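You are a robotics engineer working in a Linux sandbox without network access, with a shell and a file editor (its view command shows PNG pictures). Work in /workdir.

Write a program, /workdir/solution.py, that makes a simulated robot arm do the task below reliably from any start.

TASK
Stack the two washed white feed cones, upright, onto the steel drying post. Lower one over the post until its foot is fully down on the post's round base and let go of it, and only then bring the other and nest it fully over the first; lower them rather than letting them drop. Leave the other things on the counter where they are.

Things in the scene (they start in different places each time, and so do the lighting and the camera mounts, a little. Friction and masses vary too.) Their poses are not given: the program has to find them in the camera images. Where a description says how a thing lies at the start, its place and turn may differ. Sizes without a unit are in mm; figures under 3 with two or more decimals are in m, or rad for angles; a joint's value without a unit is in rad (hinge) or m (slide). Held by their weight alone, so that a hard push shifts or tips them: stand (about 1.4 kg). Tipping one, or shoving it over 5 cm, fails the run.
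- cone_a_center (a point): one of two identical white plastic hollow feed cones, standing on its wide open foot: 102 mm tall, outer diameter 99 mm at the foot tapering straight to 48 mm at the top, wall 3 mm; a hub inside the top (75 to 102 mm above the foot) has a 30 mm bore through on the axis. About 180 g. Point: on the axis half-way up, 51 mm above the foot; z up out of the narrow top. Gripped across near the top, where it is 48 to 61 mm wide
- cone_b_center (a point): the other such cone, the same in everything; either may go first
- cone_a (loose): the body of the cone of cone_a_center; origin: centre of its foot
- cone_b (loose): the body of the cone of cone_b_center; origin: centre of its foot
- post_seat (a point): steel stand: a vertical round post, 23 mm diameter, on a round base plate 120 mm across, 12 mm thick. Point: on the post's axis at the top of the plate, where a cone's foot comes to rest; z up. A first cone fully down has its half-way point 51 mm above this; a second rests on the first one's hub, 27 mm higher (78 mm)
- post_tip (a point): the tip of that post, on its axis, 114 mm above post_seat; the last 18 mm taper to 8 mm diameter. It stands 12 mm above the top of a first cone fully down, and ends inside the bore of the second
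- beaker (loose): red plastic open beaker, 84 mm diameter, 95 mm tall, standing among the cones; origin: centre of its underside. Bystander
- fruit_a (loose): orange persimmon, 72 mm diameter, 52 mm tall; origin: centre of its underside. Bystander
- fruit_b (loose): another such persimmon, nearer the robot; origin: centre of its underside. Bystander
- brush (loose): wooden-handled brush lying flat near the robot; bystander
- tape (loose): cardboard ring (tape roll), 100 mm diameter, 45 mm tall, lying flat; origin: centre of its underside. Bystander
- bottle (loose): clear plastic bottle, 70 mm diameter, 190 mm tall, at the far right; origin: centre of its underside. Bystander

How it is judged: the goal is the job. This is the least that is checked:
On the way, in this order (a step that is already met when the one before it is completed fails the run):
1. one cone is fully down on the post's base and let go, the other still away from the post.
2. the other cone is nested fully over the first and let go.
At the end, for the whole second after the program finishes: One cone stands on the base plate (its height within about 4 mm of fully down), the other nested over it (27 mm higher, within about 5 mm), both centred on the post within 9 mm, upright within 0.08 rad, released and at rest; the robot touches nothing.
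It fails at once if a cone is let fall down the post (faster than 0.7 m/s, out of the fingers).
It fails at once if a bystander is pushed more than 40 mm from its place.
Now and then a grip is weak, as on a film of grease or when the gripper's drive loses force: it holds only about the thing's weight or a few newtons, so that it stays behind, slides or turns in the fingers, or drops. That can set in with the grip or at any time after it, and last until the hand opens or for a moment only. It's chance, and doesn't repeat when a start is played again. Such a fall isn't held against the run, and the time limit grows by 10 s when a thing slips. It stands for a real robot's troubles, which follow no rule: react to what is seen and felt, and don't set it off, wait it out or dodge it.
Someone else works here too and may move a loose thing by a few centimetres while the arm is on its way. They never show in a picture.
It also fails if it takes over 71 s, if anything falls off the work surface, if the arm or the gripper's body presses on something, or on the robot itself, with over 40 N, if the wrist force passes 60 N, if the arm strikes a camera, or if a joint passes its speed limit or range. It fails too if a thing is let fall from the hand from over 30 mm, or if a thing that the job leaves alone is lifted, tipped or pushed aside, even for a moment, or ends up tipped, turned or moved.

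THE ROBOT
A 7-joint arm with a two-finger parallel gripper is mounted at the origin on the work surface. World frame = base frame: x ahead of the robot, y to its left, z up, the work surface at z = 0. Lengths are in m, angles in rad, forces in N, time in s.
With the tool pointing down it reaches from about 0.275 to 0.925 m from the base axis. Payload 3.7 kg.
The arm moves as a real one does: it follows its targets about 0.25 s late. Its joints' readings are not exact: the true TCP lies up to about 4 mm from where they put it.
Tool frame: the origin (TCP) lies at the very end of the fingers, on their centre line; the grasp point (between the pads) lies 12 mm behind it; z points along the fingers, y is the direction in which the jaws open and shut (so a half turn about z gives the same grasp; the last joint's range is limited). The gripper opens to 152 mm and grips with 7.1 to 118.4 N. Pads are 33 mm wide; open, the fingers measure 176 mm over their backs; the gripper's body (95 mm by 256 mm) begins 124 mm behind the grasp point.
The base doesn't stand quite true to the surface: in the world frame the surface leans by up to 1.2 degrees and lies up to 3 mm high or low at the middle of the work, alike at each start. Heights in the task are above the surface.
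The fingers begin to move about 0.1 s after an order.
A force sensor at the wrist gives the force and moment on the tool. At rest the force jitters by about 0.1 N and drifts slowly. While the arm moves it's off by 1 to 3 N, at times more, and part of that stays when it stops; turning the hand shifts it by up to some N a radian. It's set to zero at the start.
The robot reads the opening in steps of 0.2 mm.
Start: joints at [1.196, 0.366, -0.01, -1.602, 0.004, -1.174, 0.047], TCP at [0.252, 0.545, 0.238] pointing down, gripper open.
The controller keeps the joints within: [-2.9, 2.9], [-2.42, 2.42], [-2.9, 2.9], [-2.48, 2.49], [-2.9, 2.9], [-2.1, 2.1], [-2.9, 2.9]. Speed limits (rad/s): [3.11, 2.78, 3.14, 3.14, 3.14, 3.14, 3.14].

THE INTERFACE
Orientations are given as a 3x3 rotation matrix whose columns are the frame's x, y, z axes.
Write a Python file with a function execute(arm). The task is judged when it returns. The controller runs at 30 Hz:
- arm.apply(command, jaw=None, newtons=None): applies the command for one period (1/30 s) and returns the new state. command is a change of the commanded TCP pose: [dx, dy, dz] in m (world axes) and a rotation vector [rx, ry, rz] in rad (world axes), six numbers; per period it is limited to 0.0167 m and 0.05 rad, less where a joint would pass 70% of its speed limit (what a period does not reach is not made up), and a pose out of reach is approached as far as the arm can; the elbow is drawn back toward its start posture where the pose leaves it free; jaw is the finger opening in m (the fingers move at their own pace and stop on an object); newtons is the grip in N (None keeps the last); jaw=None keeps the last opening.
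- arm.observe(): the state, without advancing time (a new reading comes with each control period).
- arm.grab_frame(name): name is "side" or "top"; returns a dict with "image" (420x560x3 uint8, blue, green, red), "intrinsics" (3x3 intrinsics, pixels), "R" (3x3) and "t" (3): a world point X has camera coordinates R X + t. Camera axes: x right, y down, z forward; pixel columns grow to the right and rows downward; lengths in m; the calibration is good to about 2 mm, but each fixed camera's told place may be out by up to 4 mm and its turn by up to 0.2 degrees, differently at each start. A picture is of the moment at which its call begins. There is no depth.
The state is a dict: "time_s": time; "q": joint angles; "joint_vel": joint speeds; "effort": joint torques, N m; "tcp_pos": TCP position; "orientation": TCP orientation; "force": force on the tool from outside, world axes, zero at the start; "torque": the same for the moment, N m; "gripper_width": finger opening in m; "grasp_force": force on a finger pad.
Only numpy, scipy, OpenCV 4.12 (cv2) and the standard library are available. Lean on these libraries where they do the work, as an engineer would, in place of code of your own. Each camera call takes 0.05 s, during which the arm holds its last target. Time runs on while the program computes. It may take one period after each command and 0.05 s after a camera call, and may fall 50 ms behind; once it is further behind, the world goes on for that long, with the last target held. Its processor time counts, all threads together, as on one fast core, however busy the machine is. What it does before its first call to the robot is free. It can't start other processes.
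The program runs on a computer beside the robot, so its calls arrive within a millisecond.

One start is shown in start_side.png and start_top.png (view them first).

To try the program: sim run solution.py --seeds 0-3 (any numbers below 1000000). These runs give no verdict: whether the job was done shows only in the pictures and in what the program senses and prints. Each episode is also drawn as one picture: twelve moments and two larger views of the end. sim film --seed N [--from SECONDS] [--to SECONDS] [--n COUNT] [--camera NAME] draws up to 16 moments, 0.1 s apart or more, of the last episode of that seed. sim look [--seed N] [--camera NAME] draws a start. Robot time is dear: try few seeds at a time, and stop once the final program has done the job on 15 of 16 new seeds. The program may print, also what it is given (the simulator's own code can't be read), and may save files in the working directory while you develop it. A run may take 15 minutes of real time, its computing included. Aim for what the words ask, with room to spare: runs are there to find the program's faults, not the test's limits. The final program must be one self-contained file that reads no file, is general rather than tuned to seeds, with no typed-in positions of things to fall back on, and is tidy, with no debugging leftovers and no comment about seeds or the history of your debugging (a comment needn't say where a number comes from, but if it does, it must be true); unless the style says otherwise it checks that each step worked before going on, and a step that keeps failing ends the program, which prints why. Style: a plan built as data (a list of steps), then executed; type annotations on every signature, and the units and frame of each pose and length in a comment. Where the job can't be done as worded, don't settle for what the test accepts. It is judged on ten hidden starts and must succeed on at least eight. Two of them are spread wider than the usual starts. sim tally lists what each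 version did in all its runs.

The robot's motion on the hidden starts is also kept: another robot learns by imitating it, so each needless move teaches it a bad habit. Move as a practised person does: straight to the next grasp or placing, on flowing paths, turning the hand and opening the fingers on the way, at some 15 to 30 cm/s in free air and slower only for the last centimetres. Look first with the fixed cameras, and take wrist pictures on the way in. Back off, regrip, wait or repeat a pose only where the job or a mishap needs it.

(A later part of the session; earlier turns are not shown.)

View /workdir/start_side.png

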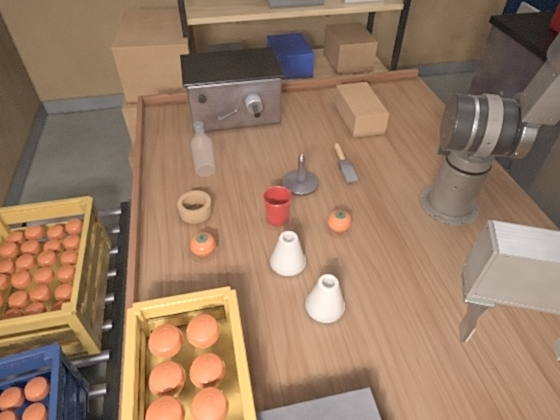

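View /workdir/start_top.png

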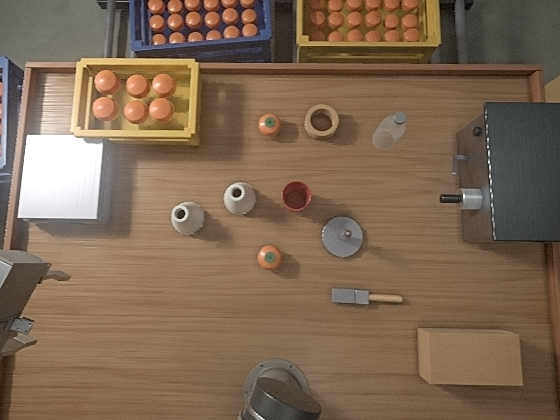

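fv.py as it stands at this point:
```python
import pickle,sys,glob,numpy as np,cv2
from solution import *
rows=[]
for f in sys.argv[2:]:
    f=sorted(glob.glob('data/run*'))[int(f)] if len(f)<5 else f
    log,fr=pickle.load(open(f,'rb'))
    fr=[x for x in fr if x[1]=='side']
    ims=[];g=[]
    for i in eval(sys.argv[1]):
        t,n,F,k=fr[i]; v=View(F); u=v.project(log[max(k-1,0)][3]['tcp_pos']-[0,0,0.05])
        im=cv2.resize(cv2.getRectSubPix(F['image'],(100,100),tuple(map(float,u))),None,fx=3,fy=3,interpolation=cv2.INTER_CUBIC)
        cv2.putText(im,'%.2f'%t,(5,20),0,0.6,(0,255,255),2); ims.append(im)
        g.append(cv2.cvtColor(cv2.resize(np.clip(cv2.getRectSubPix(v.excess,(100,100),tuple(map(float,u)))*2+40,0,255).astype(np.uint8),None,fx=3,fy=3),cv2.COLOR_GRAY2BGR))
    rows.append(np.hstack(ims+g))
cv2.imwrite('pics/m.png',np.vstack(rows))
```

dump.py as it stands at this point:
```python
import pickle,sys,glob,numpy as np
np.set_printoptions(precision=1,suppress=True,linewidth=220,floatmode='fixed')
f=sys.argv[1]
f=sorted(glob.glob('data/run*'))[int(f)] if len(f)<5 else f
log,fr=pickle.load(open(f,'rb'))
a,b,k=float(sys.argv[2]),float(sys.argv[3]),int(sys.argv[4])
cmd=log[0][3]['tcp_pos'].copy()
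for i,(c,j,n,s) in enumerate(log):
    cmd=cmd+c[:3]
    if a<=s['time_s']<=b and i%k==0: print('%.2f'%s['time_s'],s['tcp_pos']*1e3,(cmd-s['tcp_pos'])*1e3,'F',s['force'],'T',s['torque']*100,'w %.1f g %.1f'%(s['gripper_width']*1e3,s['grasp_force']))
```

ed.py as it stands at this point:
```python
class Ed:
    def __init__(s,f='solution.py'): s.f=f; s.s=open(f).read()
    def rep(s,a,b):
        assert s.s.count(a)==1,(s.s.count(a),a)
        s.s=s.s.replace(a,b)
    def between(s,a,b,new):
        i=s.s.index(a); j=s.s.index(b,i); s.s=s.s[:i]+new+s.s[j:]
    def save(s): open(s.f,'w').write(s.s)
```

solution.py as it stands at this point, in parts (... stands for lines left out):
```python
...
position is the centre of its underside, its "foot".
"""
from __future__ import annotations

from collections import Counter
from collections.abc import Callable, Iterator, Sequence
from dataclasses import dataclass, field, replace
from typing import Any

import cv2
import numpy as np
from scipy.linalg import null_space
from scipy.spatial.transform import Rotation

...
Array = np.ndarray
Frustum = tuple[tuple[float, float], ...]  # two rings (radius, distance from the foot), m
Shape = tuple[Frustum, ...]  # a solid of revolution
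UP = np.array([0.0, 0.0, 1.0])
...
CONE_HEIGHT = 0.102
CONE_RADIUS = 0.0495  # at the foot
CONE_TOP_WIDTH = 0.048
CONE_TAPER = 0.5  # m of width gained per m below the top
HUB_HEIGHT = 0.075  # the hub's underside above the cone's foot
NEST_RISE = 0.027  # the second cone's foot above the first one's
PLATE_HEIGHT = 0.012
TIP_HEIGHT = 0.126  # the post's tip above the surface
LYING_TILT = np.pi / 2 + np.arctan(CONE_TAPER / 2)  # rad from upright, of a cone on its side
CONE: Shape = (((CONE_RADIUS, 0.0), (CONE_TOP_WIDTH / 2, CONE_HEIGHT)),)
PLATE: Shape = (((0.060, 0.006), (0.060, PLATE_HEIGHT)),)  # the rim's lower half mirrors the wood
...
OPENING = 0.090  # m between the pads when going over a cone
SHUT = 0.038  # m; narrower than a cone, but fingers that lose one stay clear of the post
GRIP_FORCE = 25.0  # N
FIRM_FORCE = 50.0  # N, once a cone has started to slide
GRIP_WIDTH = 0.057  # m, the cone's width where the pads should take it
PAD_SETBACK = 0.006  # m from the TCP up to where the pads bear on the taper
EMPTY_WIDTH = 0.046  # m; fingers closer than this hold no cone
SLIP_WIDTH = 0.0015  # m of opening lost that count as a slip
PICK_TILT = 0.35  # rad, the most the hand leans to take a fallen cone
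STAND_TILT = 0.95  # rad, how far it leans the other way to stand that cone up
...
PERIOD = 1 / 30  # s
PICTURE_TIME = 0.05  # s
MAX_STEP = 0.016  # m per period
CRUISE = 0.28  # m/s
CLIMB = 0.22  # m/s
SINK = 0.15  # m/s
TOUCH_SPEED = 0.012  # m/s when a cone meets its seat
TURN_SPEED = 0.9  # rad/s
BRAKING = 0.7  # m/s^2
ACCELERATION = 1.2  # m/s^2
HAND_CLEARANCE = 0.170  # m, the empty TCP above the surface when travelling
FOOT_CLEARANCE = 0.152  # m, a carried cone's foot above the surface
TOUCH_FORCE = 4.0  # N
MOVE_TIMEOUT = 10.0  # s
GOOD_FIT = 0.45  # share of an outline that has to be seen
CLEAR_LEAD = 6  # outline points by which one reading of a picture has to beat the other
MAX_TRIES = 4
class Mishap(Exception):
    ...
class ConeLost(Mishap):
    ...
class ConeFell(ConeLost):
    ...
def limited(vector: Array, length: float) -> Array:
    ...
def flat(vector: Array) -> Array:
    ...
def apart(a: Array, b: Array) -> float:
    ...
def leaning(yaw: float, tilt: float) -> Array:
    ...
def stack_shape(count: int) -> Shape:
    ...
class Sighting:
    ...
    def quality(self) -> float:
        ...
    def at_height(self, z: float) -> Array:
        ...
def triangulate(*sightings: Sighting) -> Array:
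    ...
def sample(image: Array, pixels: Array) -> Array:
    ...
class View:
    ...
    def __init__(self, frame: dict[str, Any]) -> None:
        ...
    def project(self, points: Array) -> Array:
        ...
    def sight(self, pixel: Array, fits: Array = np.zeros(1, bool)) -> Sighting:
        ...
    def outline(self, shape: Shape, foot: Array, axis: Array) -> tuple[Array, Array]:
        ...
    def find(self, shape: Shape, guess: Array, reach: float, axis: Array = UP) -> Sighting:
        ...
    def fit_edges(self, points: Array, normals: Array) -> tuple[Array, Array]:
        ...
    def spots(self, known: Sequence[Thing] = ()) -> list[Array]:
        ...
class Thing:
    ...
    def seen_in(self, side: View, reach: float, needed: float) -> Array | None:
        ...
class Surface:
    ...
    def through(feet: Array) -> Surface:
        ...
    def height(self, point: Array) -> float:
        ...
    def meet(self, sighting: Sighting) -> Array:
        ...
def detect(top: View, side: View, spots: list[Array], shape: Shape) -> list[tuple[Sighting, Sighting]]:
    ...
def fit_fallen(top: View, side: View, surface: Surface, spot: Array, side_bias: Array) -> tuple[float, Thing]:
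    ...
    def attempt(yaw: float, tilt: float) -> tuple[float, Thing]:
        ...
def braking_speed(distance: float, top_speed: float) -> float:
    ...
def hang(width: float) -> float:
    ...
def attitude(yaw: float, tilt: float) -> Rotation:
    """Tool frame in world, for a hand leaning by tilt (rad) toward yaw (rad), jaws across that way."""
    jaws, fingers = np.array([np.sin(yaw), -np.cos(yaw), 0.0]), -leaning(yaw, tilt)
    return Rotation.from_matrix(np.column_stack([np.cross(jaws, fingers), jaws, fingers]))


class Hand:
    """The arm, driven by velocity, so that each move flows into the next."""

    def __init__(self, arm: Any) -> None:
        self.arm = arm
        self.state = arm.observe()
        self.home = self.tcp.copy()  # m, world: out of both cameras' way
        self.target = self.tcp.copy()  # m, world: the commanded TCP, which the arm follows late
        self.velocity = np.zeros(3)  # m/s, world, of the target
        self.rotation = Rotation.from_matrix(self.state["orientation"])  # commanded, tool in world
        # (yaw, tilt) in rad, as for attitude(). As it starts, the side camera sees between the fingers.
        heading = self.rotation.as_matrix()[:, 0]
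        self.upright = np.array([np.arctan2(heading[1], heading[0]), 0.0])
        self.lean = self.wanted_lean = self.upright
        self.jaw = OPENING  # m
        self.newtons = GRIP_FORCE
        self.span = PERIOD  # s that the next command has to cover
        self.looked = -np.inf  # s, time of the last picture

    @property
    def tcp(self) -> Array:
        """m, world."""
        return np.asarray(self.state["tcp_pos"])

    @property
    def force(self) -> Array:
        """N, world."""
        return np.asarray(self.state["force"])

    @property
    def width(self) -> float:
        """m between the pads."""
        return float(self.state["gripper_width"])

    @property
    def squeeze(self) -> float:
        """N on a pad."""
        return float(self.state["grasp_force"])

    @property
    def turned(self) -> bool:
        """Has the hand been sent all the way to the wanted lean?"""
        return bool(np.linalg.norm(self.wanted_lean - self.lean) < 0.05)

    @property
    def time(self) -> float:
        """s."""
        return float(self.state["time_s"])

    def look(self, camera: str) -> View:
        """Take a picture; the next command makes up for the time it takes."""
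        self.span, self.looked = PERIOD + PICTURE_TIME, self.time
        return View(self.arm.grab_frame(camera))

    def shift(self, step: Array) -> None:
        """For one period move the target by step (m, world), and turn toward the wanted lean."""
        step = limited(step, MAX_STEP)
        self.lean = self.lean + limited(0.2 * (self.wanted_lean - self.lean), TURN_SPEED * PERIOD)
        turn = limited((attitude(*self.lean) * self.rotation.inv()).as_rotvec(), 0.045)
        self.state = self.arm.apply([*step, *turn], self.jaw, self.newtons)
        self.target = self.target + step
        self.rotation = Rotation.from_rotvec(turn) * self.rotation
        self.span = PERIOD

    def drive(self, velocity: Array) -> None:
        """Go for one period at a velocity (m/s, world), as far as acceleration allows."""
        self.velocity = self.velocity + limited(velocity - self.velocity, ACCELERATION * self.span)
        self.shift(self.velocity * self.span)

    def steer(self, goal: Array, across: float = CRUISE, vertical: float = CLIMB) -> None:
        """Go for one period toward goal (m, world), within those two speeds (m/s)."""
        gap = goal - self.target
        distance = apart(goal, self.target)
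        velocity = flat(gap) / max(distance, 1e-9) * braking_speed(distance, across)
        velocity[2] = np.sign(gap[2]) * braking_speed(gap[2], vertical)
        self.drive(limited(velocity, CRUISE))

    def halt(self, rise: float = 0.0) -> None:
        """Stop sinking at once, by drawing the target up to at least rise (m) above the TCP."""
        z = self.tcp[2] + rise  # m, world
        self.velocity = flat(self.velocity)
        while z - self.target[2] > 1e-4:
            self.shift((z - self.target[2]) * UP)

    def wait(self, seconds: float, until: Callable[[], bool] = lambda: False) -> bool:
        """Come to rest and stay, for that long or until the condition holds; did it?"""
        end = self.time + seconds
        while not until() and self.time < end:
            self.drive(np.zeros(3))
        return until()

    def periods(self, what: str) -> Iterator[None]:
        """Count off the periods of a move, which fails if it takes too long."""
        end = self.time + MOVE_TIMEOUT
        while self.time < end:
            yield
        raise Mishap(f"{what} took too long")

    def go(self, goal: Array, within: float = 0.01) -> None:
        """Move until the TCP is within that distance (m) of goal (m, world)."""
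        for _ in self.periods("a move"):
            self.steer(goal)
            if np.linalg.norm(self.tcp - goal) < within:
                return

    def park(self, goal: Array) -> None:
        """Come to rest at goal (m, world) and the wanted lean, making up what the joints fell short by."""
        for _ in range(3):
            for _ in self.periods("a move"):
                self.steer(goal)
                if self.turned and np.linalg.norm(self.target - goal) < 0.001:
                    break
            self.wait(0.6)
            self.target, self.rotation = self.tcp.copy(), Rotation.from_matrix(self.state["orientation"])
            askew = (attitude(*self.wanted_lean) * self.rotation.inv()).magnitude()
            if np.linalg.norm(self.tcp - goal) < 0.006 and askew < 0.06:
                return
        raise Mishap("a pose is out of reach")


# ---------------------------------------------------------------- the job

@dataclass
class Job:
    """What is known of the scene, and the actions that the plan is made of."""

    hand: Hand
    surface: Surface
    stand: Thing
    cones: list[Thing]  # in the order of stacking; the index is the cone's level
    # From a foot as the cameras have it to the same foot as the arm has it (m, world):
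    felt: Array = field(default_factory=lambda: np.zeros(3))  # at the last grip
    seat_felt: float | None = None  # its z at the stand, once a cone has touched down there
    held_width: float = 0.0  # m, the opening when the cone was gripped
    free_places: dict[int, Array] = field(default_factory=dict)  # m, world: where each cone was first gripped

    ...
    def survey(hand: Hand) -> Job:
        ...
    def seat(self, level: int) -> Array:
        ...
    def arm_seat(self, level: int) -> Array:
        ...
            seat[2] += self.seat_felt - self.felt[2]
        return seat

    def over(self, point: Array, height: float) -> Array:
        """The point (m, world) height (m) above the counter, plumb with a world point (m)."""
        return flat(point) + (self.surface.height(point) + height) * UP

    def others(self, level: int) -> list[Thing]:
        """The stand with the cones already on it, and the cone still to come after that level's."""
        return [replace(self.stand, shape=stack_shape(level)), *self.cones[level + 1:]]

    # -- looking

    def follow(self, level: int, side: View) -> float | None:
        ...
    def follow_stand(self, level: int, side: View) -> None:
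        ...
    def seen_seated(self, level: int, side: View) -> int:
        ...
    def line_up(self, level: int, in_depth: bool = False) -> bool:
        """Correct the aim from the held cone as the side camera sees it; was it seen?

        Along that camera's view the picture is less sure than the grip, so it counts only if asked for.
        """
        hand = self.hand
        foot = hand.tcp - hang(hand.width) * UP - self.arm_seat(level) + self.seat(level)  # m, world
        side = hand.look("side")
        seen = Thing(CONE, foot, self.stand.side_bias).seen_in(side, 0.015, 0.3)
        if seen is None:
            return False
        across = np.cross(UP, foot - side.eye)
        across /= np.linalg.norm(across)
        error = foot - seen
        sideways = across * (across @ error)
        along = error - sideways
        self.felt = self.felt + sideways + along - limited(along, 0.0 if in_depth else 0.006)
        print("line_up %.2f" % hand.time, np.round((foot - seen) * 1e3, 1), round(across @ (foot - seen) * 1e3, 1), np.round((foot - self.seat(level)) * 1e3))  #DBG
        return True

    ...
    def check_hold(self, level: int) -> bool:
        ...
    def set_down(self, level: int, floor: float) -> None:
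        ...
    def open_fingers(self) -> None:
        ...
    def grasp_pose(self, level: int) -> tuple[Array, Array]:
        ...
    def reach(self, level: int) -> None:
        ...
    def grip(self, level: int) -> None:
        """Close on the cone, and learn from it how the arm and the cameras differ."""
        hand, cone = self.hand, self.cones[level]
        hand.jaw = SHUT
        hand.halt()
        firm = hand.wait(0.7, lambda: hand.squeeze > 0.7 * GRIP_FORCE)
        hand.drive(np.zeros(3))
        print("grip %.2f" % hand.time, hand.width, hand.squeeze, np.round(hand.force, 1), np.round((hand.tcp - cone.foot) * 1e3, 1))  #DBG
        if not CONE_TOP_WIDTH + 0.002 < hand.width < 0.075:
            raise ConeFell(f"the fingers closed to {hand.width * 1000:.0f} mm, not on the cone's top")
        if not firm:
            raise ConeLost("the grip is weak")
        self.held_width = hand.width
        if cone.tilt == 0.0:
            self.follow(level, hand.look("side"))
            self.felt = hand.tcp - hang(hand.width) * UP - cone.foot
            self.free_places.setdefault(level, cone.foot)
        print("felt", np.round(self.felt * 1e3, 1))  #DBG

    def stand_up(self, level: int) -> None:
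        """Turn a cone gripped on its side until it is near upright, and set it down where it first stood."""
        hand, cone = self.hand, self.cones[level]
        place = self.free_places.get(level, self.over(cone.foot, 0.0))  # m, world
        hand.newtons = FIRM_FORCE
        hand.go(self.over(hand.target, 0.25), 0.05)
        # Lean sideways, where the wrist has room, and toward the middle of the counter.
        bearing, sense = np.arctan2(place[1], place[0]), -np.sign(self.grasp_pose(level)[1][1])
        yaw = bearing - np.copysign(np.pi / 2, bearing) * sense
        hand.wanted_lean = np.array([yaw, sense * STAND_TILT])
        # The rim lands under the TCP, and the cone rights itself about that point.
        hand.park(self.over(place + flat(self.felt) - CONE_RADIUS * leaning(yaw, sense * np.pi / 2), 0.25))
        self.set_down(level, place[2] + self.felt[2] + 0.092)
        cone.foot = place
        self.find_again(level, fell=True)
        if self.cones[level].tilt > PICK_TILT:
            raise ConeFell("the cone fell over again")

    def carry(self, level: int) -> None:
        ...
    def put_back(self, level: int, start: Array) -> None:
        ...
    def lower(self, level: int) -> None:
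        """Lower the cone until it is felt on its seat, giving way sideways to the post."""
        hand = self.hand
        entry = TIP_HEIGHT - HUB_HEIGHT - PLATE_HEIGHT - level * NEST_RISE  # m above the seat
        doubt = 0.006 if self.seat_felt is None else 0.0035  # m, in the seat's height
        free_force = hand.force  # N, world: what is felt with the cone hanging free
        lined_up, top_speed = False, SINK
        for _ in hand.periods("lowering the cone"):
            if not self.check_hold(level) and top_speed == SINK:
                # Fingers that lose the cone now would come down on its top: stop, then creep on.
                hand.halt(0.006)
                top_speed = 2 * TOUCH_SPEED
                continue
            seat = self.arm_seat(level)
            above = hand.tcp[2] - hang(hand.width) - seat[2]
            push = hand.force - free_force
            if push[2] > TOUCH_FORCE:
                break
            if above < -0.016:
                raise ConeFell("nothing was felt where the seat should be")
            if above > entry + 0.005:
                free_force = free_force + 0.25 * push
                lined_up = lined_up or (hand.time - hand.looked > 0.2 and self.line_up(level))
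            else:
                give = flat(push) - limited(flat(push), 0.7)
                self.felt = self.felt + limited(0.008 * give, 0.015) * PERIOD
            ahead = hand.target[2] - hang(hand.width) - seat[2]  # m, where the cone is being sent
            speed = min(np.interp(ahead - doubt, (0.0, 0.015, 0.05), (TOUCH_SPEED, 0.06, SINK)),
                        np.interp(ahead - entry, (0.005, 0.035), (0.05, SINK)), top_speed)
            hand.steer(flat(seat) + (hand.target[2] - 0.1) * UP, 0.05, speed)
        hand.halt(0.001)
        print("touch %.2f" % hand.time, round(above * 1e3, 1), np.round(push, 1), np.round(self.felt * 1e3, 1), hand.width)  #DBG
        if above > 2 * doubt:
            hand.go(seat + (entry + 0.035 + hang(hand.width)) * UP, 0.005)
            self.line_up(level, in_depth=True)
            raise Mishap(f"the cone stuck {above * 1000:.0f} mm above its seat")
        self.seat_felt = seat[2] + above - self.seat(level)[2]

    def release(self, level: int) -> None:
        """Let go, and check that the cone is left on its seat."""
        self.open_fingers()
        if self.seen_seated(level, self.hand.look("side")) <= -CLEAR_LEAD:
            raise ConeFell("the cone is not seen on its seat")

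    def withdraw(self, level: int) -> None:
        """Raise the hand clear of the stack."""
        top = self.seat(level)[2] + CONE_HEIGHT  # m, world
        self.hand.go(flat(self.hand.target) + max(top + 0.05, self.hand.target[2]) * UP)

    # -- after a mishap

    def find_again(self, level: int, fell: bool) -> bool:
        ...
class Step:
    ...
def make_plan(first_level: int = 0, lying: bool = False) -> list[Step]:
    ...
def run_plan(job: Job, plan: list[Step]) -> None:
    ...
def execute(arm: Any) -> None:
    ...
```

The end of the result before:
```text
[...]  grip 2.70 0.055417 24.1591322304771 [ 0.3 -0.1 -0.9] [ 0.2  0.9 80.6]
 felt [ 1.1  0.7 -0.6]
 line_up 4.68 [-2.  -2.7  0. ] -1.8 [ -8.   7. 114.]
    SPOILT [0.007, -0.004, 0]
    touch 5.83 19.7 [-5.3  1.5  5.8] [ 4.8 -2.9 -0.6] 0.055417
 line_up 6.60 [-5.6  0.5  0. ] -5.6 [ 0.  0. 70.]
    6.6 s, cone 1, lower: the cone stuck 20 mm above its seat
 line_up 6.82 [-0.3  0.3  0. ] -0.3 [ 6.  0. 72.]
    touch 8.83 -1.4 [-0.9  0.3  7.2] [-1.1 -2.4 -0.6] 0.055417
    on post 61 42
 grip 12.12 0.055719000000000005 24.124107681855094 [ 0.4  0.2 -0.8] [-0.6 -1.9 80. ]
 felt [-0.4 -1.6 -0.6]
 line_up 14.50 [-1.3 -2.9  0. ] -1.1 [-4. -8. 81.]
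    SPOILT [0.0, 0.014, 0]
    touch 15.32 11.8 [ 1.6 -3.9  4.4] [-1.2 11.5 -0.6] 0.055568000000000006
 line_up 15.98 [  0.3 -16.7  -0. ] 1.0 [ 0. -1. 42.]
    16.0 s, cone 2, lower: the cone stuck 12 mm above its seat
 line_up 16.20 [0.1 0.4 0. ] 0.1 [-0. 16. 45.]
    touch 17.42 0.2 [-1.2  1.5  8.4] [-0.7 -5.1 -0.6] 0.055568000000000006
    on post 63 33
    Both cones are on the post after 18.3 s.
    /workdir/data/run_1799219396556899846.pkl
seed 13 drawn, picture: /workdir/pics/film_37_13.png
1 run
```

```bash
cd /workdir; python3 - <<'E'
import pickle
log,fr=pickle.load(open('data/run_1799219300947007439.pkl','rb'))
print([(i,round(x[0],2)) for i,x in enumerate([x for x in fr if x[1]=='side'])])
E
python3 fv.py "[8,9,10]" data/run_1799219300947007439.pkl; cp pics/m.png pics/a.png;python3 fv.py "[11,13,15]" data/run_1799219300947007439.pkl; python3 -c "
import cv2,numpy as np
cv2.imwrite('pics/m.png',np.vstack([cv2.imread('pics/a.png'),cv2.imread('pics/m.png')]))"; python3 dump.py data/run_1799219300947007439.pkl 5.05 5.5 1
```

View /workdir/pics/m.png

```text
[(0, 0), (1, 0.67), (2, 0.98), (3, 1.3), (4, 1.62), (5, 1.93), (6, 2.25), (7, 2.63), (8, 4.45), (9, 5.87), (10, 6.08), (11, 6.3), (12, 7.32), (13, 7.53), (14, 7.75), (15, 8.83), (16, 9.05), (17, 10.27), (18, 10.58)]
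5.07 [599.9 306.8 139.4] [  3.1  -0.6 -14.6] F [-0.2 -0.0 -2.4] T [ 1.4 -4.5 -0.1] w 56.3 g 24.0
5.10 [600.6 306.7 137.3] [  2.4  -0.6 -14.2] F [-0.4 -0.3 -2.6] T [ 1.1 -3.9 -1.3] w 56.3 g 24.0
5.13 [601.2 306.7 135.4] [  1.9  -0.5 -13.9] F [-0.3 -0.0 -2.4] T [ 0.4 -2.6  0.5] w 56.3 g 24.0
5.17 [601.6 306.7 133.6] [  1.5  -0.5 -13.8] F [-3.1  1.1 11.5] T [44.9 89.5 -4.5] w 56.3 g 26.0
5.20 [602.1 307.1 132.2] [ 0.9 -0.9  2.4] F [-2.3  3.3 13.8] T [84.8 84.1 -7.4] w 56.3 g 26.0
5.23 [602.5 307.6 131.1] [ 0.6 -1.4  4.8] F [-1.7  3.5  9.4] T [76.5 63.9 -6.9] w 56.3 g 25.5
5.27 [602.6 307.9 130.6] [ 0.5 -1.7  8.0] F [-0.7  4.0  8.3] T [90.6 48.8 -7.7] w 56.3 g 25.3
5.30 [602.7 307.9 130.6] [ 0.4 -1.7 12.0] F [-3.1  2.7 10.5] T [76.0 89.7 -7.9] w 56.3 g 25.5
5.33 [602.9 308.0 130.6] [ 0.2 -1.8 16.6] F [-1.3  3.9 11.9] T [105.6  56.6  -6.5] w 56.3 g 25.7
5.37 [602.9 308.1 130.5] [ 0.2 -1.9 20.6] F [-1.5  4.3 11.5] T [110.8  59.1  -8.8] w 56.3 g 25.7
5.40 [602.8 308.0 130.5] [ 0.2 -1.9 24.0] F [ 2.2  6.1 11.3] T [150.0 -40.8  -8.5] w 56.3 g 25.6
5.43 [602.3 307.6 130.6] [ 0.7 -1.4 26.8] F [2.0 4.4 6.5] T [113.3 -42.7  -5.6] w 56.3 g 25.1
5.47 [601.2 306.7 131.2] [ 1.9 -0.5 28.7] F [-0.3  1.5 -0.7] T [34.9 -0.7 -2.1] w 56.3 g 24.1
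5.50 [599.7 305.5 132.2] [ 3.4  0.7 29.6] F [-0.6 -0.2 -4.6] T [5.0 5.6 0.4] w 56.3 g 23.8
```

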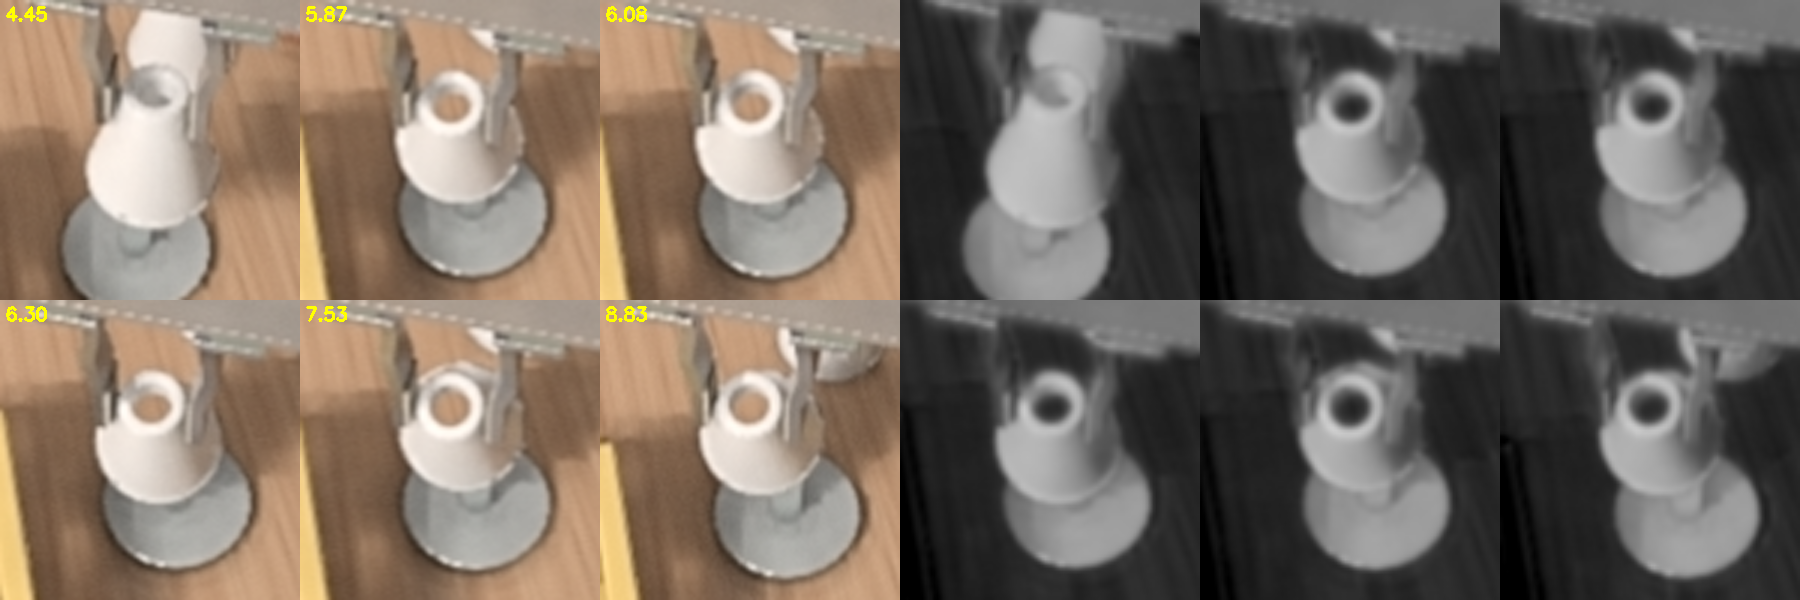

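```bash
cd /workdir; python3 - <<'E'
from ed import Ed
e=Ed()
e.between("        seen = Thing(CONE, foot, self.stand.side_bias)","        print(\"line_up",'''        seen = Thing(CONE, foot, self.stand.side_bias).seen_in(side, 0.02 if in_depth else 0.012, 0.3)
        if seen is None or apart(seen, foot) > 0.02:
            return False
        across = np.cross(UP, foot - side.eye)
        across /= np.linalg.norm(across)
        error = foot - seen  # m, world
        self.felt = self.felt + (error if in_depth else across * (across @ error))
''')
e.between("        if above > 2 * doubt:","    def release",'''        if above > 2 * doubt:
            self.unstick(level, f"the cone stuck {above * 1000:.0f} mm above its seat")
        self.seat_felt = seat[2] + above - self.seat(level)[2]

    def unstick(self, level: int, trouble: str) -> NoReturn:
        """Lift a stuck cone off the post to aim anew; if it has turned or stuck before, put it back."""
        hand = self.hand
        height = FOOT_CLEARANCE + 0.015 + hang(hand.width)  # m, TCP above the counter
        hand.go(self.over(hand.target, height), 0.005)
        self.check_hold(level)
        if not self.stuck_before and self.line_up(level, in_depth=True):
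            self.stuck_before = True
            raise Mishap(trouble)
        place = self.free_place(level)
        hand.go(self.over(place + self.felt, height), 0.005)
        self.set_down(level, place[2] + self.felt[2] + hang(hand.width) + 0.008)
        self.cones[level].foot = place
        raise ConeFell(f"{trouble}, and is put back to be gripped afresh")

''')
e.rep("from typing import Any","from typing import Any, NoReturn")
e.rep("when the cone was gripped\n","when the cone was gripped\n    stuck_before: bool = False  # whether the cone has stuck on the post in this grip\n")
e.rep("        self.held_width = hand.width\n","        self.held_width, self.stuck_before = hand.width, False\n")
e.rep("self.free_places.get(level, self.over(cone.foot, 0.0))  # m, world","self.free_place(level)")
e.rep("    def others(self",'''    def free_place(self, level: int) -> Array:
        """A place (m, world) with room to stand that level's cone."""
        return self.free_places.get(level, self.over(self.cones[level].foot, 0.0))

    def others(self''')
e.save()
E
t(){ (cat solution.py; echo "$2"; cat ${3:-drop.py} rec.py) > dev$1.py; sim run dev$1.py --seeds $1 | sed -E 's/ +q [0-9.]+//g'; }
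t 12 "ERR=[[0.016,0,0],[0.007,-0.004,0]]" miss.py; cp solution.py dbg.py; sed -i '/#DBG/d' solution.py; cat solution.py
```

```text
seed 12: ran (18.9 s)
  peaks (forces smoothed over 0.04 s; joint_speed as a share of its limit): {'wrist_N': 27.52, 'joint_speed': 0.19}
  printed:
 grip 2.63 0.056323000000000005 24.03476543689976 [ 0.1 -0.3 -1.4] [ 0.5  0.9 80.4]
 felt [1.3 0.3 1. ]
    WEAK 2.88 0.053756000000000005 25.48313472259906
    3.0 s, cone 1, carry: the cone slipped out of the fingers
 grip 4.55 0.055115000000000004 24.205679578590207 [-0.5  0.5 -0.9] [ 1.2  1.5 81.6]
 felt [ 1.5  1.3 -0.2]
 line_up 6.40 [ 0.  -2.7 -0. ] 0.7 [-10.   0. 109.]
    SPOILT [0.016, 0, 0]
    touch 7.15 39.8 [-2.4  1.7 20.4] [18.2  1.1 -0.2] 0.055115000000000004
 line_up 8.25 [-13.3   3.8  -0. ] -13.8 [  0.   0. 151.]
    8.2 s, cone 1, lower: the cone stuck 40 mm above its seat
 touch 10.45 6.2 [-0.5 -1.7  5.8] [ 2.2 -0.1 -0.2] 0.055266
    on post 56 43
 follow 10.93 None [ 85. 191. 107.] 
 grip 13.08 0.056323000000000005 24.085119376250077 [-0.4  0.1 -1.5] [ 2.9  0.5 80.3]
 felt [2.6 0.5 0.9]
 line_up 14.83 [-0.8  2.  -0. ] -1.3 [-3. -9. 79.]
    SPOILT [0.007, -0.004, 0]
    touch 16.62 -4.1 [-3.2  1.5  8.1] [ 6.7 -2.2  0.9] 0.056323000000000005
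    on post 41 40
    Both cones are on the post after 17.5 s.
    /workdir/data/run_1799219650642184840.pkl
seed 12 drawn, picture: /workdir/pics/film_38_12.png
1 run
"""Stack the two feed cones on the drying post.

Units are m, rad, N and s, and pixels (px) in pictures. Points and directions are in the
world frame (the robot's base frame, z up) unless a comment says otherwise. A thing's
position is the centre of its underside, its "foot".
"""
from __future__ import annotations

from collections import Counter
from collections.abc import Callable, Iterator, Sequence
from dataclasses import dataclass, field, replace
from typing import Any, NoReturn

import cv2
import numpy as np
from scipy.linalg import null_space
from scipy.spatial.transform import Rotation

cv2.setNumThreads(1)

Array = np.ndarray
Frustum = tuple[tuple[float, float], ...]  # two rings (radius, distance from the foot), m
Shape = tuple[Frustum, ...]  # a solid of revolution

UP = np.array([0.0, 0.0, 1.0])

# The things: lengths in m, along or across their own axes.
CONE_HEIGHT = 0.102
CONE_RADIUS = 0.0495  # at the foot
CONE_TOP_WIDTH = 0.048
CONE_TAPER = 0.5  # m of width gained per m below the top
HUB_HEIGHT = 0.075  # the hub's underside above the cone's foot
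NEST_RISE = 0.027  # the second cone's foot above the first one's
PLATE_HEIGHT = 0.012
TIP_HEIGHT = 0.126  # the post's tip above the surface
LYING_TILT = np.pi / 2 + np.arctan(CONE_TAPER / 2)  # rad from upright, of a cone on its side
CONE: Shape = (((CONE_RADIUS, 0.0), (CONE_TOP_WIDTH / 2, CONE_HEIGHT)),)
PLATE: Shape = (((0.060, 0.006), (0.060, PLATE_HEIGHT)),)  # the rim's lower half mirrors the wood

# The hand.
OPENING = 0.090  # m between the pads when going over a cone
SHUT = 0.038  # m; narrower than a cone, but fingers that lose one stay clear of the post
GRIP_FORCE = 25.0  # N
FIRM_FORCE = 50.0  # N, once a cone has started to slide
GRIP_WIDTH = 0.057  # m, the cone's width where the pads should take it
PAD_SETBACK = 0.006  # m from the TCP up to where the pads bear on the taper
EMPTY_WIDTH = 0.046  # m; fingers closer than this hold no cone
SLIP_WIDTH = 0.0015  # m of opening lost that count as a slip
PICK_TILT = 0.35  # rad, the most the hand leans to take a fallen cone
STAND_TILT = 0.95  # rad, how far it leans the other way to stand that cone up

# Motion.
PERIOD = 1 / 30  # s
PICTURE_TIME = 0.05  # s
MAX_STEP = 0.016  # m per period
CRUISE = 0.28  # m/s
CLIMB = 0.22  # m/s
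SINK = 0.15  # m/s
TOUCH_SPEED = 0.012  # m/s when a cone meets its seat
TURN_SPEED = 0.9  # rad/s
BRAKING = 0.7  # m/s^2
ACCELERATION = 1.2  # m/s^2
HAND_CLEARANCE = 0.170  # m, the empty TCP above the surface when travelling
FOOT_CLEARANCE = 0.152  # m, a carried cone's foot above the surface
TOUCH_FORCE = 4.0  # N
MOVE_TIMEOUT = 10.0  # s

GOOD_FIT = 0.45  # share of an outline that has to be seen
CLEAR_LEAD = 6  # outline points by which one reading of a picture has to beat the other
MAX_TRIES = 4


class Mishap(Exception):
    """A step did not work; it may be tried again."""


class ConeLost(Mishap):
    """The cone is not in the hand, and has to be looked for."""


class ConeFell(ConeLost):
    """As ConeLost, and it may not be upright any more."""


def limited(vector: Array, length: float) -> Array:
    """The vector, shortened to at most the given length (same units and frame)."""
    return vector * min(1.0, length / max(float(np.linalg.norm(vector)), 1e-9))


def flat(vector: Array) -> Array:
    """The horizontal part of a world vector."""
    return vector * (1.0, 1.0, 0.0)


def apart(a: Array, b: Array) -> float:
    """Horizontal distance (m) between two world points (m)."""
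    return float(np.linalg.norm(flat(a - b)))


def leaning(yaw: float, tilt: float) -> Array:
    """The world unit vector that leans by tilt (rad) from upright toward heading yaw (rad from x)."""
    return np.array([np.sin(tilt) * np.cos(yaw), np.sin(tilt) * np.sin(yaw), np.cos(tilt)])


# ---------------------------------------------------------------- seeing

def stack_shape(count: int) -> Shape:
    """The stand's plate with that many cones down on it."""
    return PLATE + tuple(tuple((radius, PLATE_HEIGHT + level * NEST_RISE + height) for radius, height in CONE[0])
                         for level in range(count))


@dataclass
class Sighting:
    """The line of sight on which a thing's foot lies."""

    eye: Array  # m, world
    ray: Array  # unit vector, world
    fits: Array  # for each point of the outline, whether an edge was seen there

    @property
    def quality(self) -> float:
        """The share of the outline that was seen."""
        return float(np.mean(self.fits))

    def at_height(self, z: float) -> Array:
        """The point (m, world) of the line at world height z (m)."""
        return self.eye + self.ray * (z - self.eye[2]) / self.ray[2]


def triangulate(*sightings: Sighting) -> Array:
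    """The point (m, world) nearest to the lines of sight."""
    across = [np.eye(3) - np.outer(s.ray, s.ray) for s in sightings]
    return np.linalg.solve(sum(across), sum(a @ s.eye for a, s in zip(across, sightings)))


def sample(image: Array, pixels: Array) -> Array:
    """The image's values at a 2-d array of (column, row) px."""
    return cv2.remap(image, pixels.astype(np.float32), None, cv2.INTER_LINEAR,
                     borderMode=cv2.BORDER_REPLICATE)


class View:
    """One picture, in which white and steel things stand out from the orange wood."""

    def __init__(self, frame: dict[str, Any]) -> None:
        # K in px; R and t (m) take world points to the camera frame.
        self.K, self.R, self.t = (np.asarray(frame[k], float) for k in ("intrinsics", "R", "t"))
        self.eye = -self.R.T @ self.t  # m, world
        blue, _, red = cv2.split(cv2.GaussianBlur(frame["image"].astype(np.float32), (0, 0), 0.7) + 5)
        rows, columns = red.shape
        wood = float(np.median((blue / red)[rows // 4:-rows // 4:3, columns // 4:-columns // 4:3]))
        self.excess = blue - wood * red  # 0 on wood, whether lit or shaded
        self.grey = self.excess / ((1 - wood) * red)  # 0 on wood, 1 on anything colourless

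    def project(self, points: Array) -> Array:
        """World points (m) as (column, row) px."""
        scaled = (points @ self.R.T + self.t) @ self.K.T
        return scaled[..., :2] / scaled[..., 2:]

    def sight(self, pixel: Array, fits: Array = np.zeros(1, bool)) -> Sighting:
        """The line of sight through (column, row) px."""
        ray = self.R.T @ np.linalg.solve(self.K, np.append(pixel, 1.0))
        return Sighting(self.eye, ray / np.linalg.norm(ray), fits)

    def outline(self, shape: Shape, foot: Array, axis: Array) -> tuple[Array, Array]:
        """Points (px) and outward normals of a shape's outline; foot in m, world; axis in world."""
        turn = np.linspace(0, 2 * np.pi, 48, endpoint=False)
        circle = np.column_stack([np.cos(turn), np.sin(turn)]) @ null_space([axis]).T
        hulls = [cv2.convexHull(self.project(np.vstack([foot + height * axis + radius * circle
                                                        for radius, height in part])).astype(np.float32))
                 for part in shape]
        parts = []
        for hull in hulls:
            loop = np.vstack([hull[:, 0], hull[0]]).astype(float)
            run = np.append(0, np.cumsum(np.linalg.norm(np.diff(loop, axis=0), axis=1)))
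            even = np.linspace(0, run[-1], 64, endpoint=False)
            points = np.column_stack([np.interp(even, run, loop[:, i]) for i in (0, 1)])
            normals = (np.roll(points, -1, 0) - np.roll(points, 1, 0))[:, ::-1] * (1, -1)
            normals /= np.linalg.norm(normals, axis=1, keepdims=True)
            shown = [all(cv2.pointPolygonTest(other, point, False) < 0 for other in hulls if other is not hull)
                     for point in points]
            parts.append((points[shown], normals[shown]))
        return np.vstack([points for points, _ in parts]), np.vstack([normals for _, normals in parts])

    def find(self, shape: Shape, guess: Array, reach: float, axis: Array = UP) -> Sighting:
        """Sight a shape whose foot lies within reach (m) of guess (m, world); axis in world."""
        points, normals = (a[::2] for a in self.outline(shape, guess, axis))
        count = np.ceil(reach * self.K[0, 0] / np.linalg.norm(guess - self.eye) / 1.5)
        grid = 1.5 * np.arange(-count, count + 1)  # px
        shifts = np.stack(np.meshgrid(grid, grid), -1).reshape(-1, 1, 2)
        inside, outside = (np.clip(sample(self.grey, points + side * normals + shifts), 0, 0.7)
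                           for side in (-2, 2))
        pixel = self.project(guess) + shifts[np.argmax((inside - 0.7 * outside).sum(1)), 0]
        for _ in range(2):
            foot = self.sight(pixel).at_height(guess[2])
            shift, fits = self.fit_edges(*self.outline(shape, foot, axis))
            pixel = pixel + shift
        return self.sight(pixel, fits)

    def fit_edges(self, points: Array, normals: Array) -> tuple[Array, Array]:
        """The shift (px) that lays an outline (px) on the edges near it, and which points fit."""
        steps = np.arange(-4, 4.1, 0.5)  # px along each normal
        lines = points[:, None] + steps[:, None] * normals[:, None]
        grey = sample(self.grey, lines)
        inner, outer = grey[:, :3].mean(1), grey[:, -3:].mean(1)
        clear = (inner > 0.45) & (inner - outer > 0.3) & (outer > -0.4) & (outer < 0.55)
        if clear.sum() < 12:
            return np.zeros(2), np.zeros_like(clear)
        fall = -np.diff(sample(self.excess, lines[clear]), axis=1)
        fall = np.clip(fall - 0.4 * fall.max(1, keepdims=True), 0, None) + 1e-9
        edges = fall @ (steps[1:] - 0.25) / fall.sum(1)  # px outward of the outline
        # Unknowns: the shift, and a swelling of the whole outline by blur, which is held small.
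        model = np.vstack([np.column_stack([normals[clear], np.ones_like(edges)]), (0, 0, 2)])
        wanted = np.append(edges, 0)
        weights = np.ones_like(wanted)
        for _ in range(5):
            fit = np.linalg.lstsq(model * weights[:, None], wanted * weights, rcond=None)[0]
            weights[:-1] = 1 / np.hypot(1, (model @ fit - wanted)[:-1] / 0.4)
        misfit = edges - normals[clear] @ fit[:2] - np.clip(fit[2], -0.5, 0.5)
        clear[clear] = np.abs(misfit) < 0.8
        return fit[:2], clear

    def spots(self, known: Sequence[Thing] = ()) -> list[Array]:
        """Points (m, world, z = 0) in reach under cone-sized colourless patches, known things aside."""
        points: list[Array] = []
        for threshold in (0.5, 0.7):  # the second one sees through glare on the wood
            mask = (self.grey > threshold).astype(np.uint8)
            contours, _ = cv2.findContours(mask, cv2.RETR_LIST, cv2.CHAIN_APPROX_SIMPLE)
            cv2.drawContours(mask, [c for c in contours if cv2.contourArea(c) < 250], -1, 1, cv2.FILLED)
            for thing in known:
                outline, _ = self.outline(thing.shape, thing.foot, UP)
                cv2.fillConvexPoly(mask, cv2.convexHull(outline.round().astype(np.int32)), 0)
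            depth = cv2.distanceTransform(mask, cv2.DIST_L2, 5)  # px
            peaks = (depth >= cv2.dilate(depth, np.ones((15, 15), np.uint8))) & (depth > 8) & (depth < 28)
            for centre in cv2.connectedComponentsWithStats(peaks.astype(np.uint8))[3][1:]:
                point = flat(self.sight(centre).at_height(0.02))
                in_reach = point[0] > 0.1 and 0.25 < np.linalg.norm(point) < 0.95
                if in_reach and all(apart(point, other) > 0.02 for other in points):
                    points.append(point)
        return points


@dataclass
class Thing:
    """A cone or the stand."""

    shape: Shape
    foot: Array  # m, world, as the top camera has it
    side_bias: Array  # m, world: where the side camera has it, less foot
    yaw: float = 0.0  # rad from world x: the way it leans
    tilt: float = 0.0  # rad from upright

    def seen_in(self, side: View, reach: float, needed: float) -> Array | None:
        """Its foot (m, world), if a side picture shows the needed share of it within reach (m)."""
        sighting = side.find(self.shape, self.foot + self.side_bias, reach, leaning(self.yaw, self.tilt))
        if sighting.quality < needed:
            return None
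        return sighting.at_height(self.foot[2]) - self.side_bias


@dataclass
class Surface:
    """The counter: a plane in the world frame."""

    plane: Array  # dz/dx, dz/dy, and z (m) over the origin

    @staticmethod
    def through(feet: Array) -> Surface:
        """Fit triangulated feet (m, world), which share the cameras' error in height."""
        middle = feet.mean(0)
        spread = feet - middle
        slope = np.linalg.solve(spread[:, :2].T @ spread[:, :2] + 0.1 ** 2 * np.eye(2),
                                spread[:, :2].T @ spread[:, 2])
        level = 0.25 * middle[2]  # the cameras are less sure of it than the counter is near z = 0
        return Surface(np.append(slope, level - slope @ middle[:2]))

    def height(self, point: Array) -> float:
        """World z (m) of the counter under a world point (m)."""
        return float(self.plane @ (point[0], point[1], 1.0))

    def meet(self, sighting: Sighting) -> Array:
        """Where a line of sight meets the counter (m, world)."""
        point = sighting.at_height(0.0)
        for _ in range(2):
            point = sighting.at_height(self.height(point))
        return point


def detect(top: View, side: View, spots: list[Array], shape: Shape) -> list[tuple[Sighting, Sighting]]:
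    """Top and side sightings of the things of a shape standing at spots (m, world), the clearest first."""
    pairs = []
    for spot in spots:
        above = top.find(shape, spot, 0.025)
        if above.quality >= GOOD_FIT:
< truncated lines 323-591 >
...eat(level)  # m, world
        side = hand.look("side")
        seen = Thing(CONE, foot, self.stand.side_bias).seen_in(side, 0.02 if in_depth else 0.012, 0.3)
        if seen is None or apart(seen, foot) > 0.02:
            return False
        across = np.cross(UP, foot - side.eye)
        across /= np.linalg.norm(across)
        error = foot - seen  # m, world
        self.felt = self.felt + (error if in_depth else across * (across @ error))
        return True

    # -- feeling

    def check_hold(self, level: int) -> bool:
        """Fail if the cone has left the fingers; grip harder and say False if the grip is failing."""
        hand, cone = self.hand, self.cones[level]
        if hand.width < EMPTY_WIDTH:
            foot = hand.tcp - hang(CONE_TOP_WIDTH) * UP - self.felt
            cone.foot = self.over(foot + 0.2 * hand.velocity, 0.0)
            kind = ConeFell if foot[2] - cone.foot[2] > 0.03 else ConeLost
            raise kind("the cone slipped out of the fingers")
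        sound = hand.width > self.held_width - SLIP_WIDTH and hand.squeeze > 0.5 * GRIP_FORCE
        if not sound:
            hand.newtons = FIRM_FORCE
        return sound

    def set_down(self, level: int, floor: float) -> None:
        """Sink until the held cone is felt to land, as expected at TCP height floor (m, world), and let go."""
        hand = self.hand
        free_force = hand.force[2]
        for _ in hand.periods("setting the cone down"):
            self.check_hold(level)
            if hand.force[2] - free_force > TOUCH_FORCE or hand.tcp[2] < floor - 0.03:
                break
            speed = np.interp(hand.target[2] - floor, (0.005, 0.04), (1.5 * TOUCH_SPEED, 0.1))
            hand.drive(-speed * UP)
        hand.halt(0.001)
        self.open_fingers()

    def open_fingers(self) -> None:
        """Open the fingers, and wait until they are off the cone."""
        hand = self.hand
        hand.jaw, hand.newtons = OPENING, GRIP_FORCE
        free = min(hand.width + 0.004, OPENING - 0.002)
        if not hand.wait(1.0, lambda: hand.width > free):
            raise Mishap("the fingers did not open")

    # -- the steps of the plan

    def grasp_pose(self, level: int) -> tuple[Array, Array]:
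        """The TCP (m, world) and the hand's (yaw, tilt) (rad) for gripping a cone near its top."""
        cone = self.cones[level]
        axis = leaning(cone.yaw, cone.tilt)
        if cone.tilt == 0.0:
            return cone.foot + self.felt + hang(GRIP_WIDTH) * axis, self.hand.upright
        # Of the two equal grasps take the one nearer the middle of the last joint's range.
        bearing = np.arctan2(cone.foot[1], cone.foot[0])
        yaw = bearing + (cone.yaw - bearing + np.pi / 2) % np.pi - np.pi / 2
        tilt = min(cone.tilt, PICK_TILT) * np.sign(np.cos(yaw - cone.yaw))
        if cone.tilt <= PICK_TILT:
            return cone.foot + self.felt + hang(GRIP_WIDTH) * axis, np.array([yaw, tilt])
        return cone.foot + self.felt + 0.085 * axis - 0.012 * leaning(yaw, tilt), np.array([yaw, tilt])

    def reach(self, level: int) -> None:
        """Bring the open fingers down around a cone, watching in case it is moved."""
        hand = self.hand
        hand.jaw, hand.newtons = OPENING, GRIP_FORCE
        if self.cones[level].tilt:
            goal, hand.wanted_lean = self.grasp_pose(level)
            hand.park(self.over(goal, HAND_CLEARANCE))
        free_force = hand.force
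        for _ in hand.periods("reaching the cone"):
            goal, _ = self.grasp_pose(level)
            ground = self.surface.height(hand.target)
            high = np.interp(hand.target[2] - ground, (0.115, 0.16), (0.0, 1.0))  # 1 if clear of things
            # A funnel: the nearer the hand is to being over the cone, the lower it may go.
            distance = apart(goal, hand.target)
            z = np.interp(distance, (0.004, 0.012, 0.06), (goal[2], ground + 0.125, ground + HAND_CLEARANCE))
            hand.steer(flat(goal) + z * UP, max(CRUISE * high, 0.04 * (distance < 0.012)),
                       SINK if z < hand.target[2] else CLIMB)
            if np.linalg.norm(hand.force - free_force) > 12.0:
                hand.halt(0.01)
                raise ConeFell("the hand met something on the way to the cone")
            left = np.linalg.norm(hand.tcp - goal)
            if left < 0.005 or (left < 0.25 and hand.time - hand.looked > 0.3):
                side = hand.look("side")
                self.follow_stand(level, side)
                moved = self.follow(level, side)
                if left < 0.005 and (moved or 0.0) < 0.005:
                    return

    def grip(self, level: int) -> None:
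        """Close on the cone, and learn from it how the arm and the cameras differ."""
        hand, cone = self.hand, self.cones[level]
        hand.jaw = SHUT
        hand.halt()
        firm = hand.wait(0.7, lambda: hand.squeeze > 0.7 * GRIP_FORCE)
        hand.drive(np.zeros(3))
        if not CONE_TOP_WIDTH + 0.002 < hand.width < 0.075:
            raise ConeFell(f"the fingers closed to {hand.width * 1000:.0f} mm, not on the cone's top")
        if not firm:
            raise ConeLost("the grip is weak")
        self.held_width, self.stuck_before = hand.width, False
        if cone.tilt == 0.0:
            self.follow(level, hand.look("side"))
            self.felt = hand.tcp - hang(hand.width) * UP - cone.foot
            self.free_places.setdefault(level, cone.foot)

    def stand_up(self, level: int) -> None:
        """Turn a cone gripped on its side until it is near upright, and set it down where it first stood."""
        hand, cone = self.hand, self.cones[level]
        place = self.free_place(level)
        hand.newtons = FIRM_FORCE
        hand.go(self.over(hand.target, 0.25), 0.05)
        # Lean sideways, where the wrist has room, and toward the middle of the counter.
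        bearing, sense = np.arctan2(place[1], place[0]), -np.sign(self.grasp_pose(level)[1][1])
        yaw = bearing - np.copysign(np.pi / 2, bearing) * sense
        hand.wanted_lean = np.array([yaw, sense * STAND_TILT])
        # The rim lands under the TCP, and the cone rights itself about that point.
        hand.park(self.over(place + flat(self.felt) - CONE_RADIUS * leaning(yaw, sense * np.pi / 2), 0.25))
        self.set_down(level, place[2] + self.felt[2] + 0.092)
        cone.foot = place
        self.find_again(level, fell=True)
        if self.cones[level].tilt > PICK_TILT:
            raise ConeFell("the cone fell over again")

    def carry(self, level: int) -> None:
        """Lift the cone, swing it over the stand and start it down around the post."""
        hand = self.hand
        start = hand.target - hang(hand.width) * UP  # m, world: the foot before the lift
        for _ in hand.periods("carrying the cone"):
            if not self.check_hold(level) and apart(start, hand.target) < 0.015:
                self.put_back(level, start)
                raise ConeLost("the grip gave way in the lift")
            seat = self.arm_seat(level)
            ground = seat[2] - PLATE_HEIGHT - level * NEST_RISE
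            distance = apart(seat, hand.target)
            cruise = max(ground, start[2]) + FOOT_CLEARANCE
            z = np.interp(distance, (0.004, 0.012, 0.04), (ground + 0.085, ground + 0.12, cruise))
            high = np.interp(hand.target[2] - hang(hand.width) - start[2], (0.06, 0.13), (0.0, 1.0))
            if high > 0.0:
                hand.wanted_lean = hand.upright
            if not hand.turned:
                z = cruise
            near = distance < 0.04
            hand.steer(flat(seat) + (z + hang(hand.width)) * UP, CRUISE * max(high, near), SINK if near else CLIMB)
            if hand.turned and apart(seat, hand.tcp) < 0.012:
                return

    def put_back(self, level: int, start: Array) -> None:
        """Break off a lift, and leave the cone with its foot back at start (m, world)."""
        hand = self.hand
        hand.halt()
        hand.wait(0.5, lambda: hand.width < EMPTY_WIDTH)
        self.check_hold(level)
        if hand.tcp[2] - hang(hand.width) > start[2] + 0.004:
            self.set_down(level, start[2] + hang(hand.width))

    def lower(self, level: int) -> None:
        """Lower the cone until it is felt on its seat, giving way sideways to the post."""
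        hand = self.hand
        entry = TIP_HEIGHT - HUB_HEIGHT - PLATE_HEIGHT - level * NEST_RISE  # m above the seat
        doubt = 0.006 if self.seat_felt is None else 0.0035  # m, in the seat's height
        free_force = hand.force  # N, world: what is felt with the cone hanging free
        lined_up, top_speed = False, SINK
        for _ in hand.periods("lowering the cone"):
            if not self.check_hold(level) and top_speed == SINK:
                # Fingers that lose the cone now would come down on its top: stop, then creep on.
                hand.halt(0.006)
                top_speed = 2 * TOUCH_SPEED
                continue
            seat = self.arm_seat(level)
            above = hand.tcp[2] - hang(hand.width) - seat[2]
            push = hand.force - free_force
            if push[2] > TOUCH_FORCE:
                break
            if above < -0.016:
                raise ConeFell("nothing was felt where the seat should be")
            if above > entry + 0.005:
                free_force = free_force + 0.25 * push
                lined_up = lined_up or (hand.time - hand.looked > 0.2 and self.line_up(level))
            else:
                give = flat(push) - limited(flat(push), 0.7)
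                self.felt = self.felt + limited(0.008 * give, 0.015) * PERIOD
            ahead = hand.target[2] - hang(hand.width) - seat[2]  # m, where the cone is being sent
            speed = min(np.interp(ahead - doubt, (0.0, 0.015, 0.05), (TOUCH_SPEED, 0.06, SINK)),
                        np.interp(ahead - entry, (0.005, 0.035), (0.05, SINK)), top_speed)
            hand.steer(flat(seat) + (hand.target[2] - 0.1) * UP, 0.05, speed)
        hand.halt(0.001)
        if above > 2 * doubt:
            self.unstick(level, f"the cone stuck {above * 1000:.0f} mm above its seat")
        self.seat_felt = seat[2] + above - self.seat(level)[2]

    def unstick(self, level: int, trouble: str) -> NoReturn:
        """Lift a stuck cone off the post to aim anew; if it has turned or stuck before, put it back."""
        hand = self.hand
        height = FOOT_CLEARANCE + 0.015 + hang(hand.width)  # m, TCP above the counter
        hand.go(self.over(hand.target, height), 0.005)
        self.check_hold(level)
        if not self.stuck_before and self.line_up(level, in_depth=True):
            self.stuck_before = True
            raise Mishap(trouble)
        place = self.free_place(level)
        hand.go(self.over(place + self.felt, height), 0.005)
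        self.set_down(level, place[2] + self.felt[2] + hang(hand.width) + 0.008)
        self.cones[level].foot = place
        raise ConeFell(f"{trouble}, and is put back to be gripped afresh")

    def release(self, level: int) -> None:
        """Let go, and check that the cone is left on its seat."""
        self.open_fingers()
        if self.seen_seated(level, self.hand.look("side")) <= -CLEAR_LEAD:
            raise ConeFell("the cone is not seen on its seat")

    def withdraw(self, level: int) -> None:
        """Raise the hand clear of the stack."""
        top = self.seat(level)[2] + CONE_HEIGHT  # m, world
        self.hand.go(flat(self.hand.target) + max(top + 0.05, self.hand.target[2]) * UP)

    # -- after a mishap

    def find_again(self, level: int, fell: bool) -> bool:
        """Find a cone that is not in the hand; True if it has come down on its seat."""
        hand, cone = self.hand, self.cones[level]
        hand.jaw, hand.newtons = OPENING, GRIP_FORCE
        hand.halt(0.003)
        hand.wait(0.7 if fell else 0.4)
        side = hand.look("side")
        if apart(hand.tcp, self.stand.foot) < 0.15 and self.seen_seated(level, side) >= CLEAR_LEAD:
            return True
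        if not fell and cone.tilt == 0.0 and self.follow(level, side) is not None:
            return False
        # Back away, a stretch at a time, until both cameras show how the cone lies.
        hand.go(flat(hand.target) + hand.home[2] * UP, 0.05)
        hand.wanted_lean = hand.upright
        for _ in range(6):
            hand.park(hand.target + limited(hand.home - hand.target, 0.25))
            top, side = hand.look("top"), hand.look("side")
            if self.seen_seated(level, side) >= CLEAR_LEAD:
                return True
            spots = sorted(top.spots(self.others(level)), key=lambda spot: apart(spot, cone.foot))
            for spot in spots[:3]:
                score, found = fit_fallen(top, side, self.surface, spot, cone.side_bias)
                if score > 1.05:
                    self.cones[level] = found
                    return False
        if self.seen_seated(level, side) > 0:
            return True
        raise Mishap(f"cone {level + 1} is nowhere to be seen in a pose it can be taken from")


@dataclass(frozen=True)
class Step:
    """One action of the plan, done with the cone of that level."""

    action: Callable[[Job, int], None]
    level: int


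def make_plan(first_level: int = 0, lying: bool = False) -> list[Step]:
    """The steps that finish the job from that level's cone on, which may be lying on its side."""
    righting = (Job.reach, Job.grip, Job.stand_up) if lying else ()
    stacking = (Job.reach, Job.grip, Job.carry, Job.lower, Job.release)
    return ([Step(action, first_level) for action in righting]
            + [Step(action, level) for level in range(first_level, 2) for action in stacking]
            + [Step(Job.withdraw, 1)])


def run_plan(job: Job, plan: list[Step]) -> None:
    """Do the steps. A failed one is tried again, with a new plan if the cone got away."""
    failures: Counter[Step] = Counter()
    while plan:
        step = plan[0]
        try:
            step.action(job, step.level)
            plan = plan[1:]
        except Mishap as mishap:
            failures[step] += 1
            report = f"cone {step.level + 1}, {step.action.__name__}: {mishap}"
            if failures[step] >= MAX_TRIES:
                raise Mishap(f"{report} ({MAX_TRIES} times)") from mishap
            print(f"{job.hand.time:.1f} s, {report}")
            if not isinstance(mishap, ConeLost):
                continue
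            if job.find_again(step.level, isinstance(mishap, ConeFell)):
                plan = make_plan(step.level + 1)
            else:
                plan = make_plan(step.level, job.cones[step.level].tilt > PICK_TILT)


def execute(arm: Any) -> None:
    """Stack both cones on the post."""
    hand = Hand(arm)
    try:
        run_plan(Job.survey(hand), make_plan())
        print(f"Both cones are on the post after {hand.time:.1f} s.")
    except Mishap as mishap:
        print(f"Giving up: {mishap}.")
        hand.wait(0.3)
```

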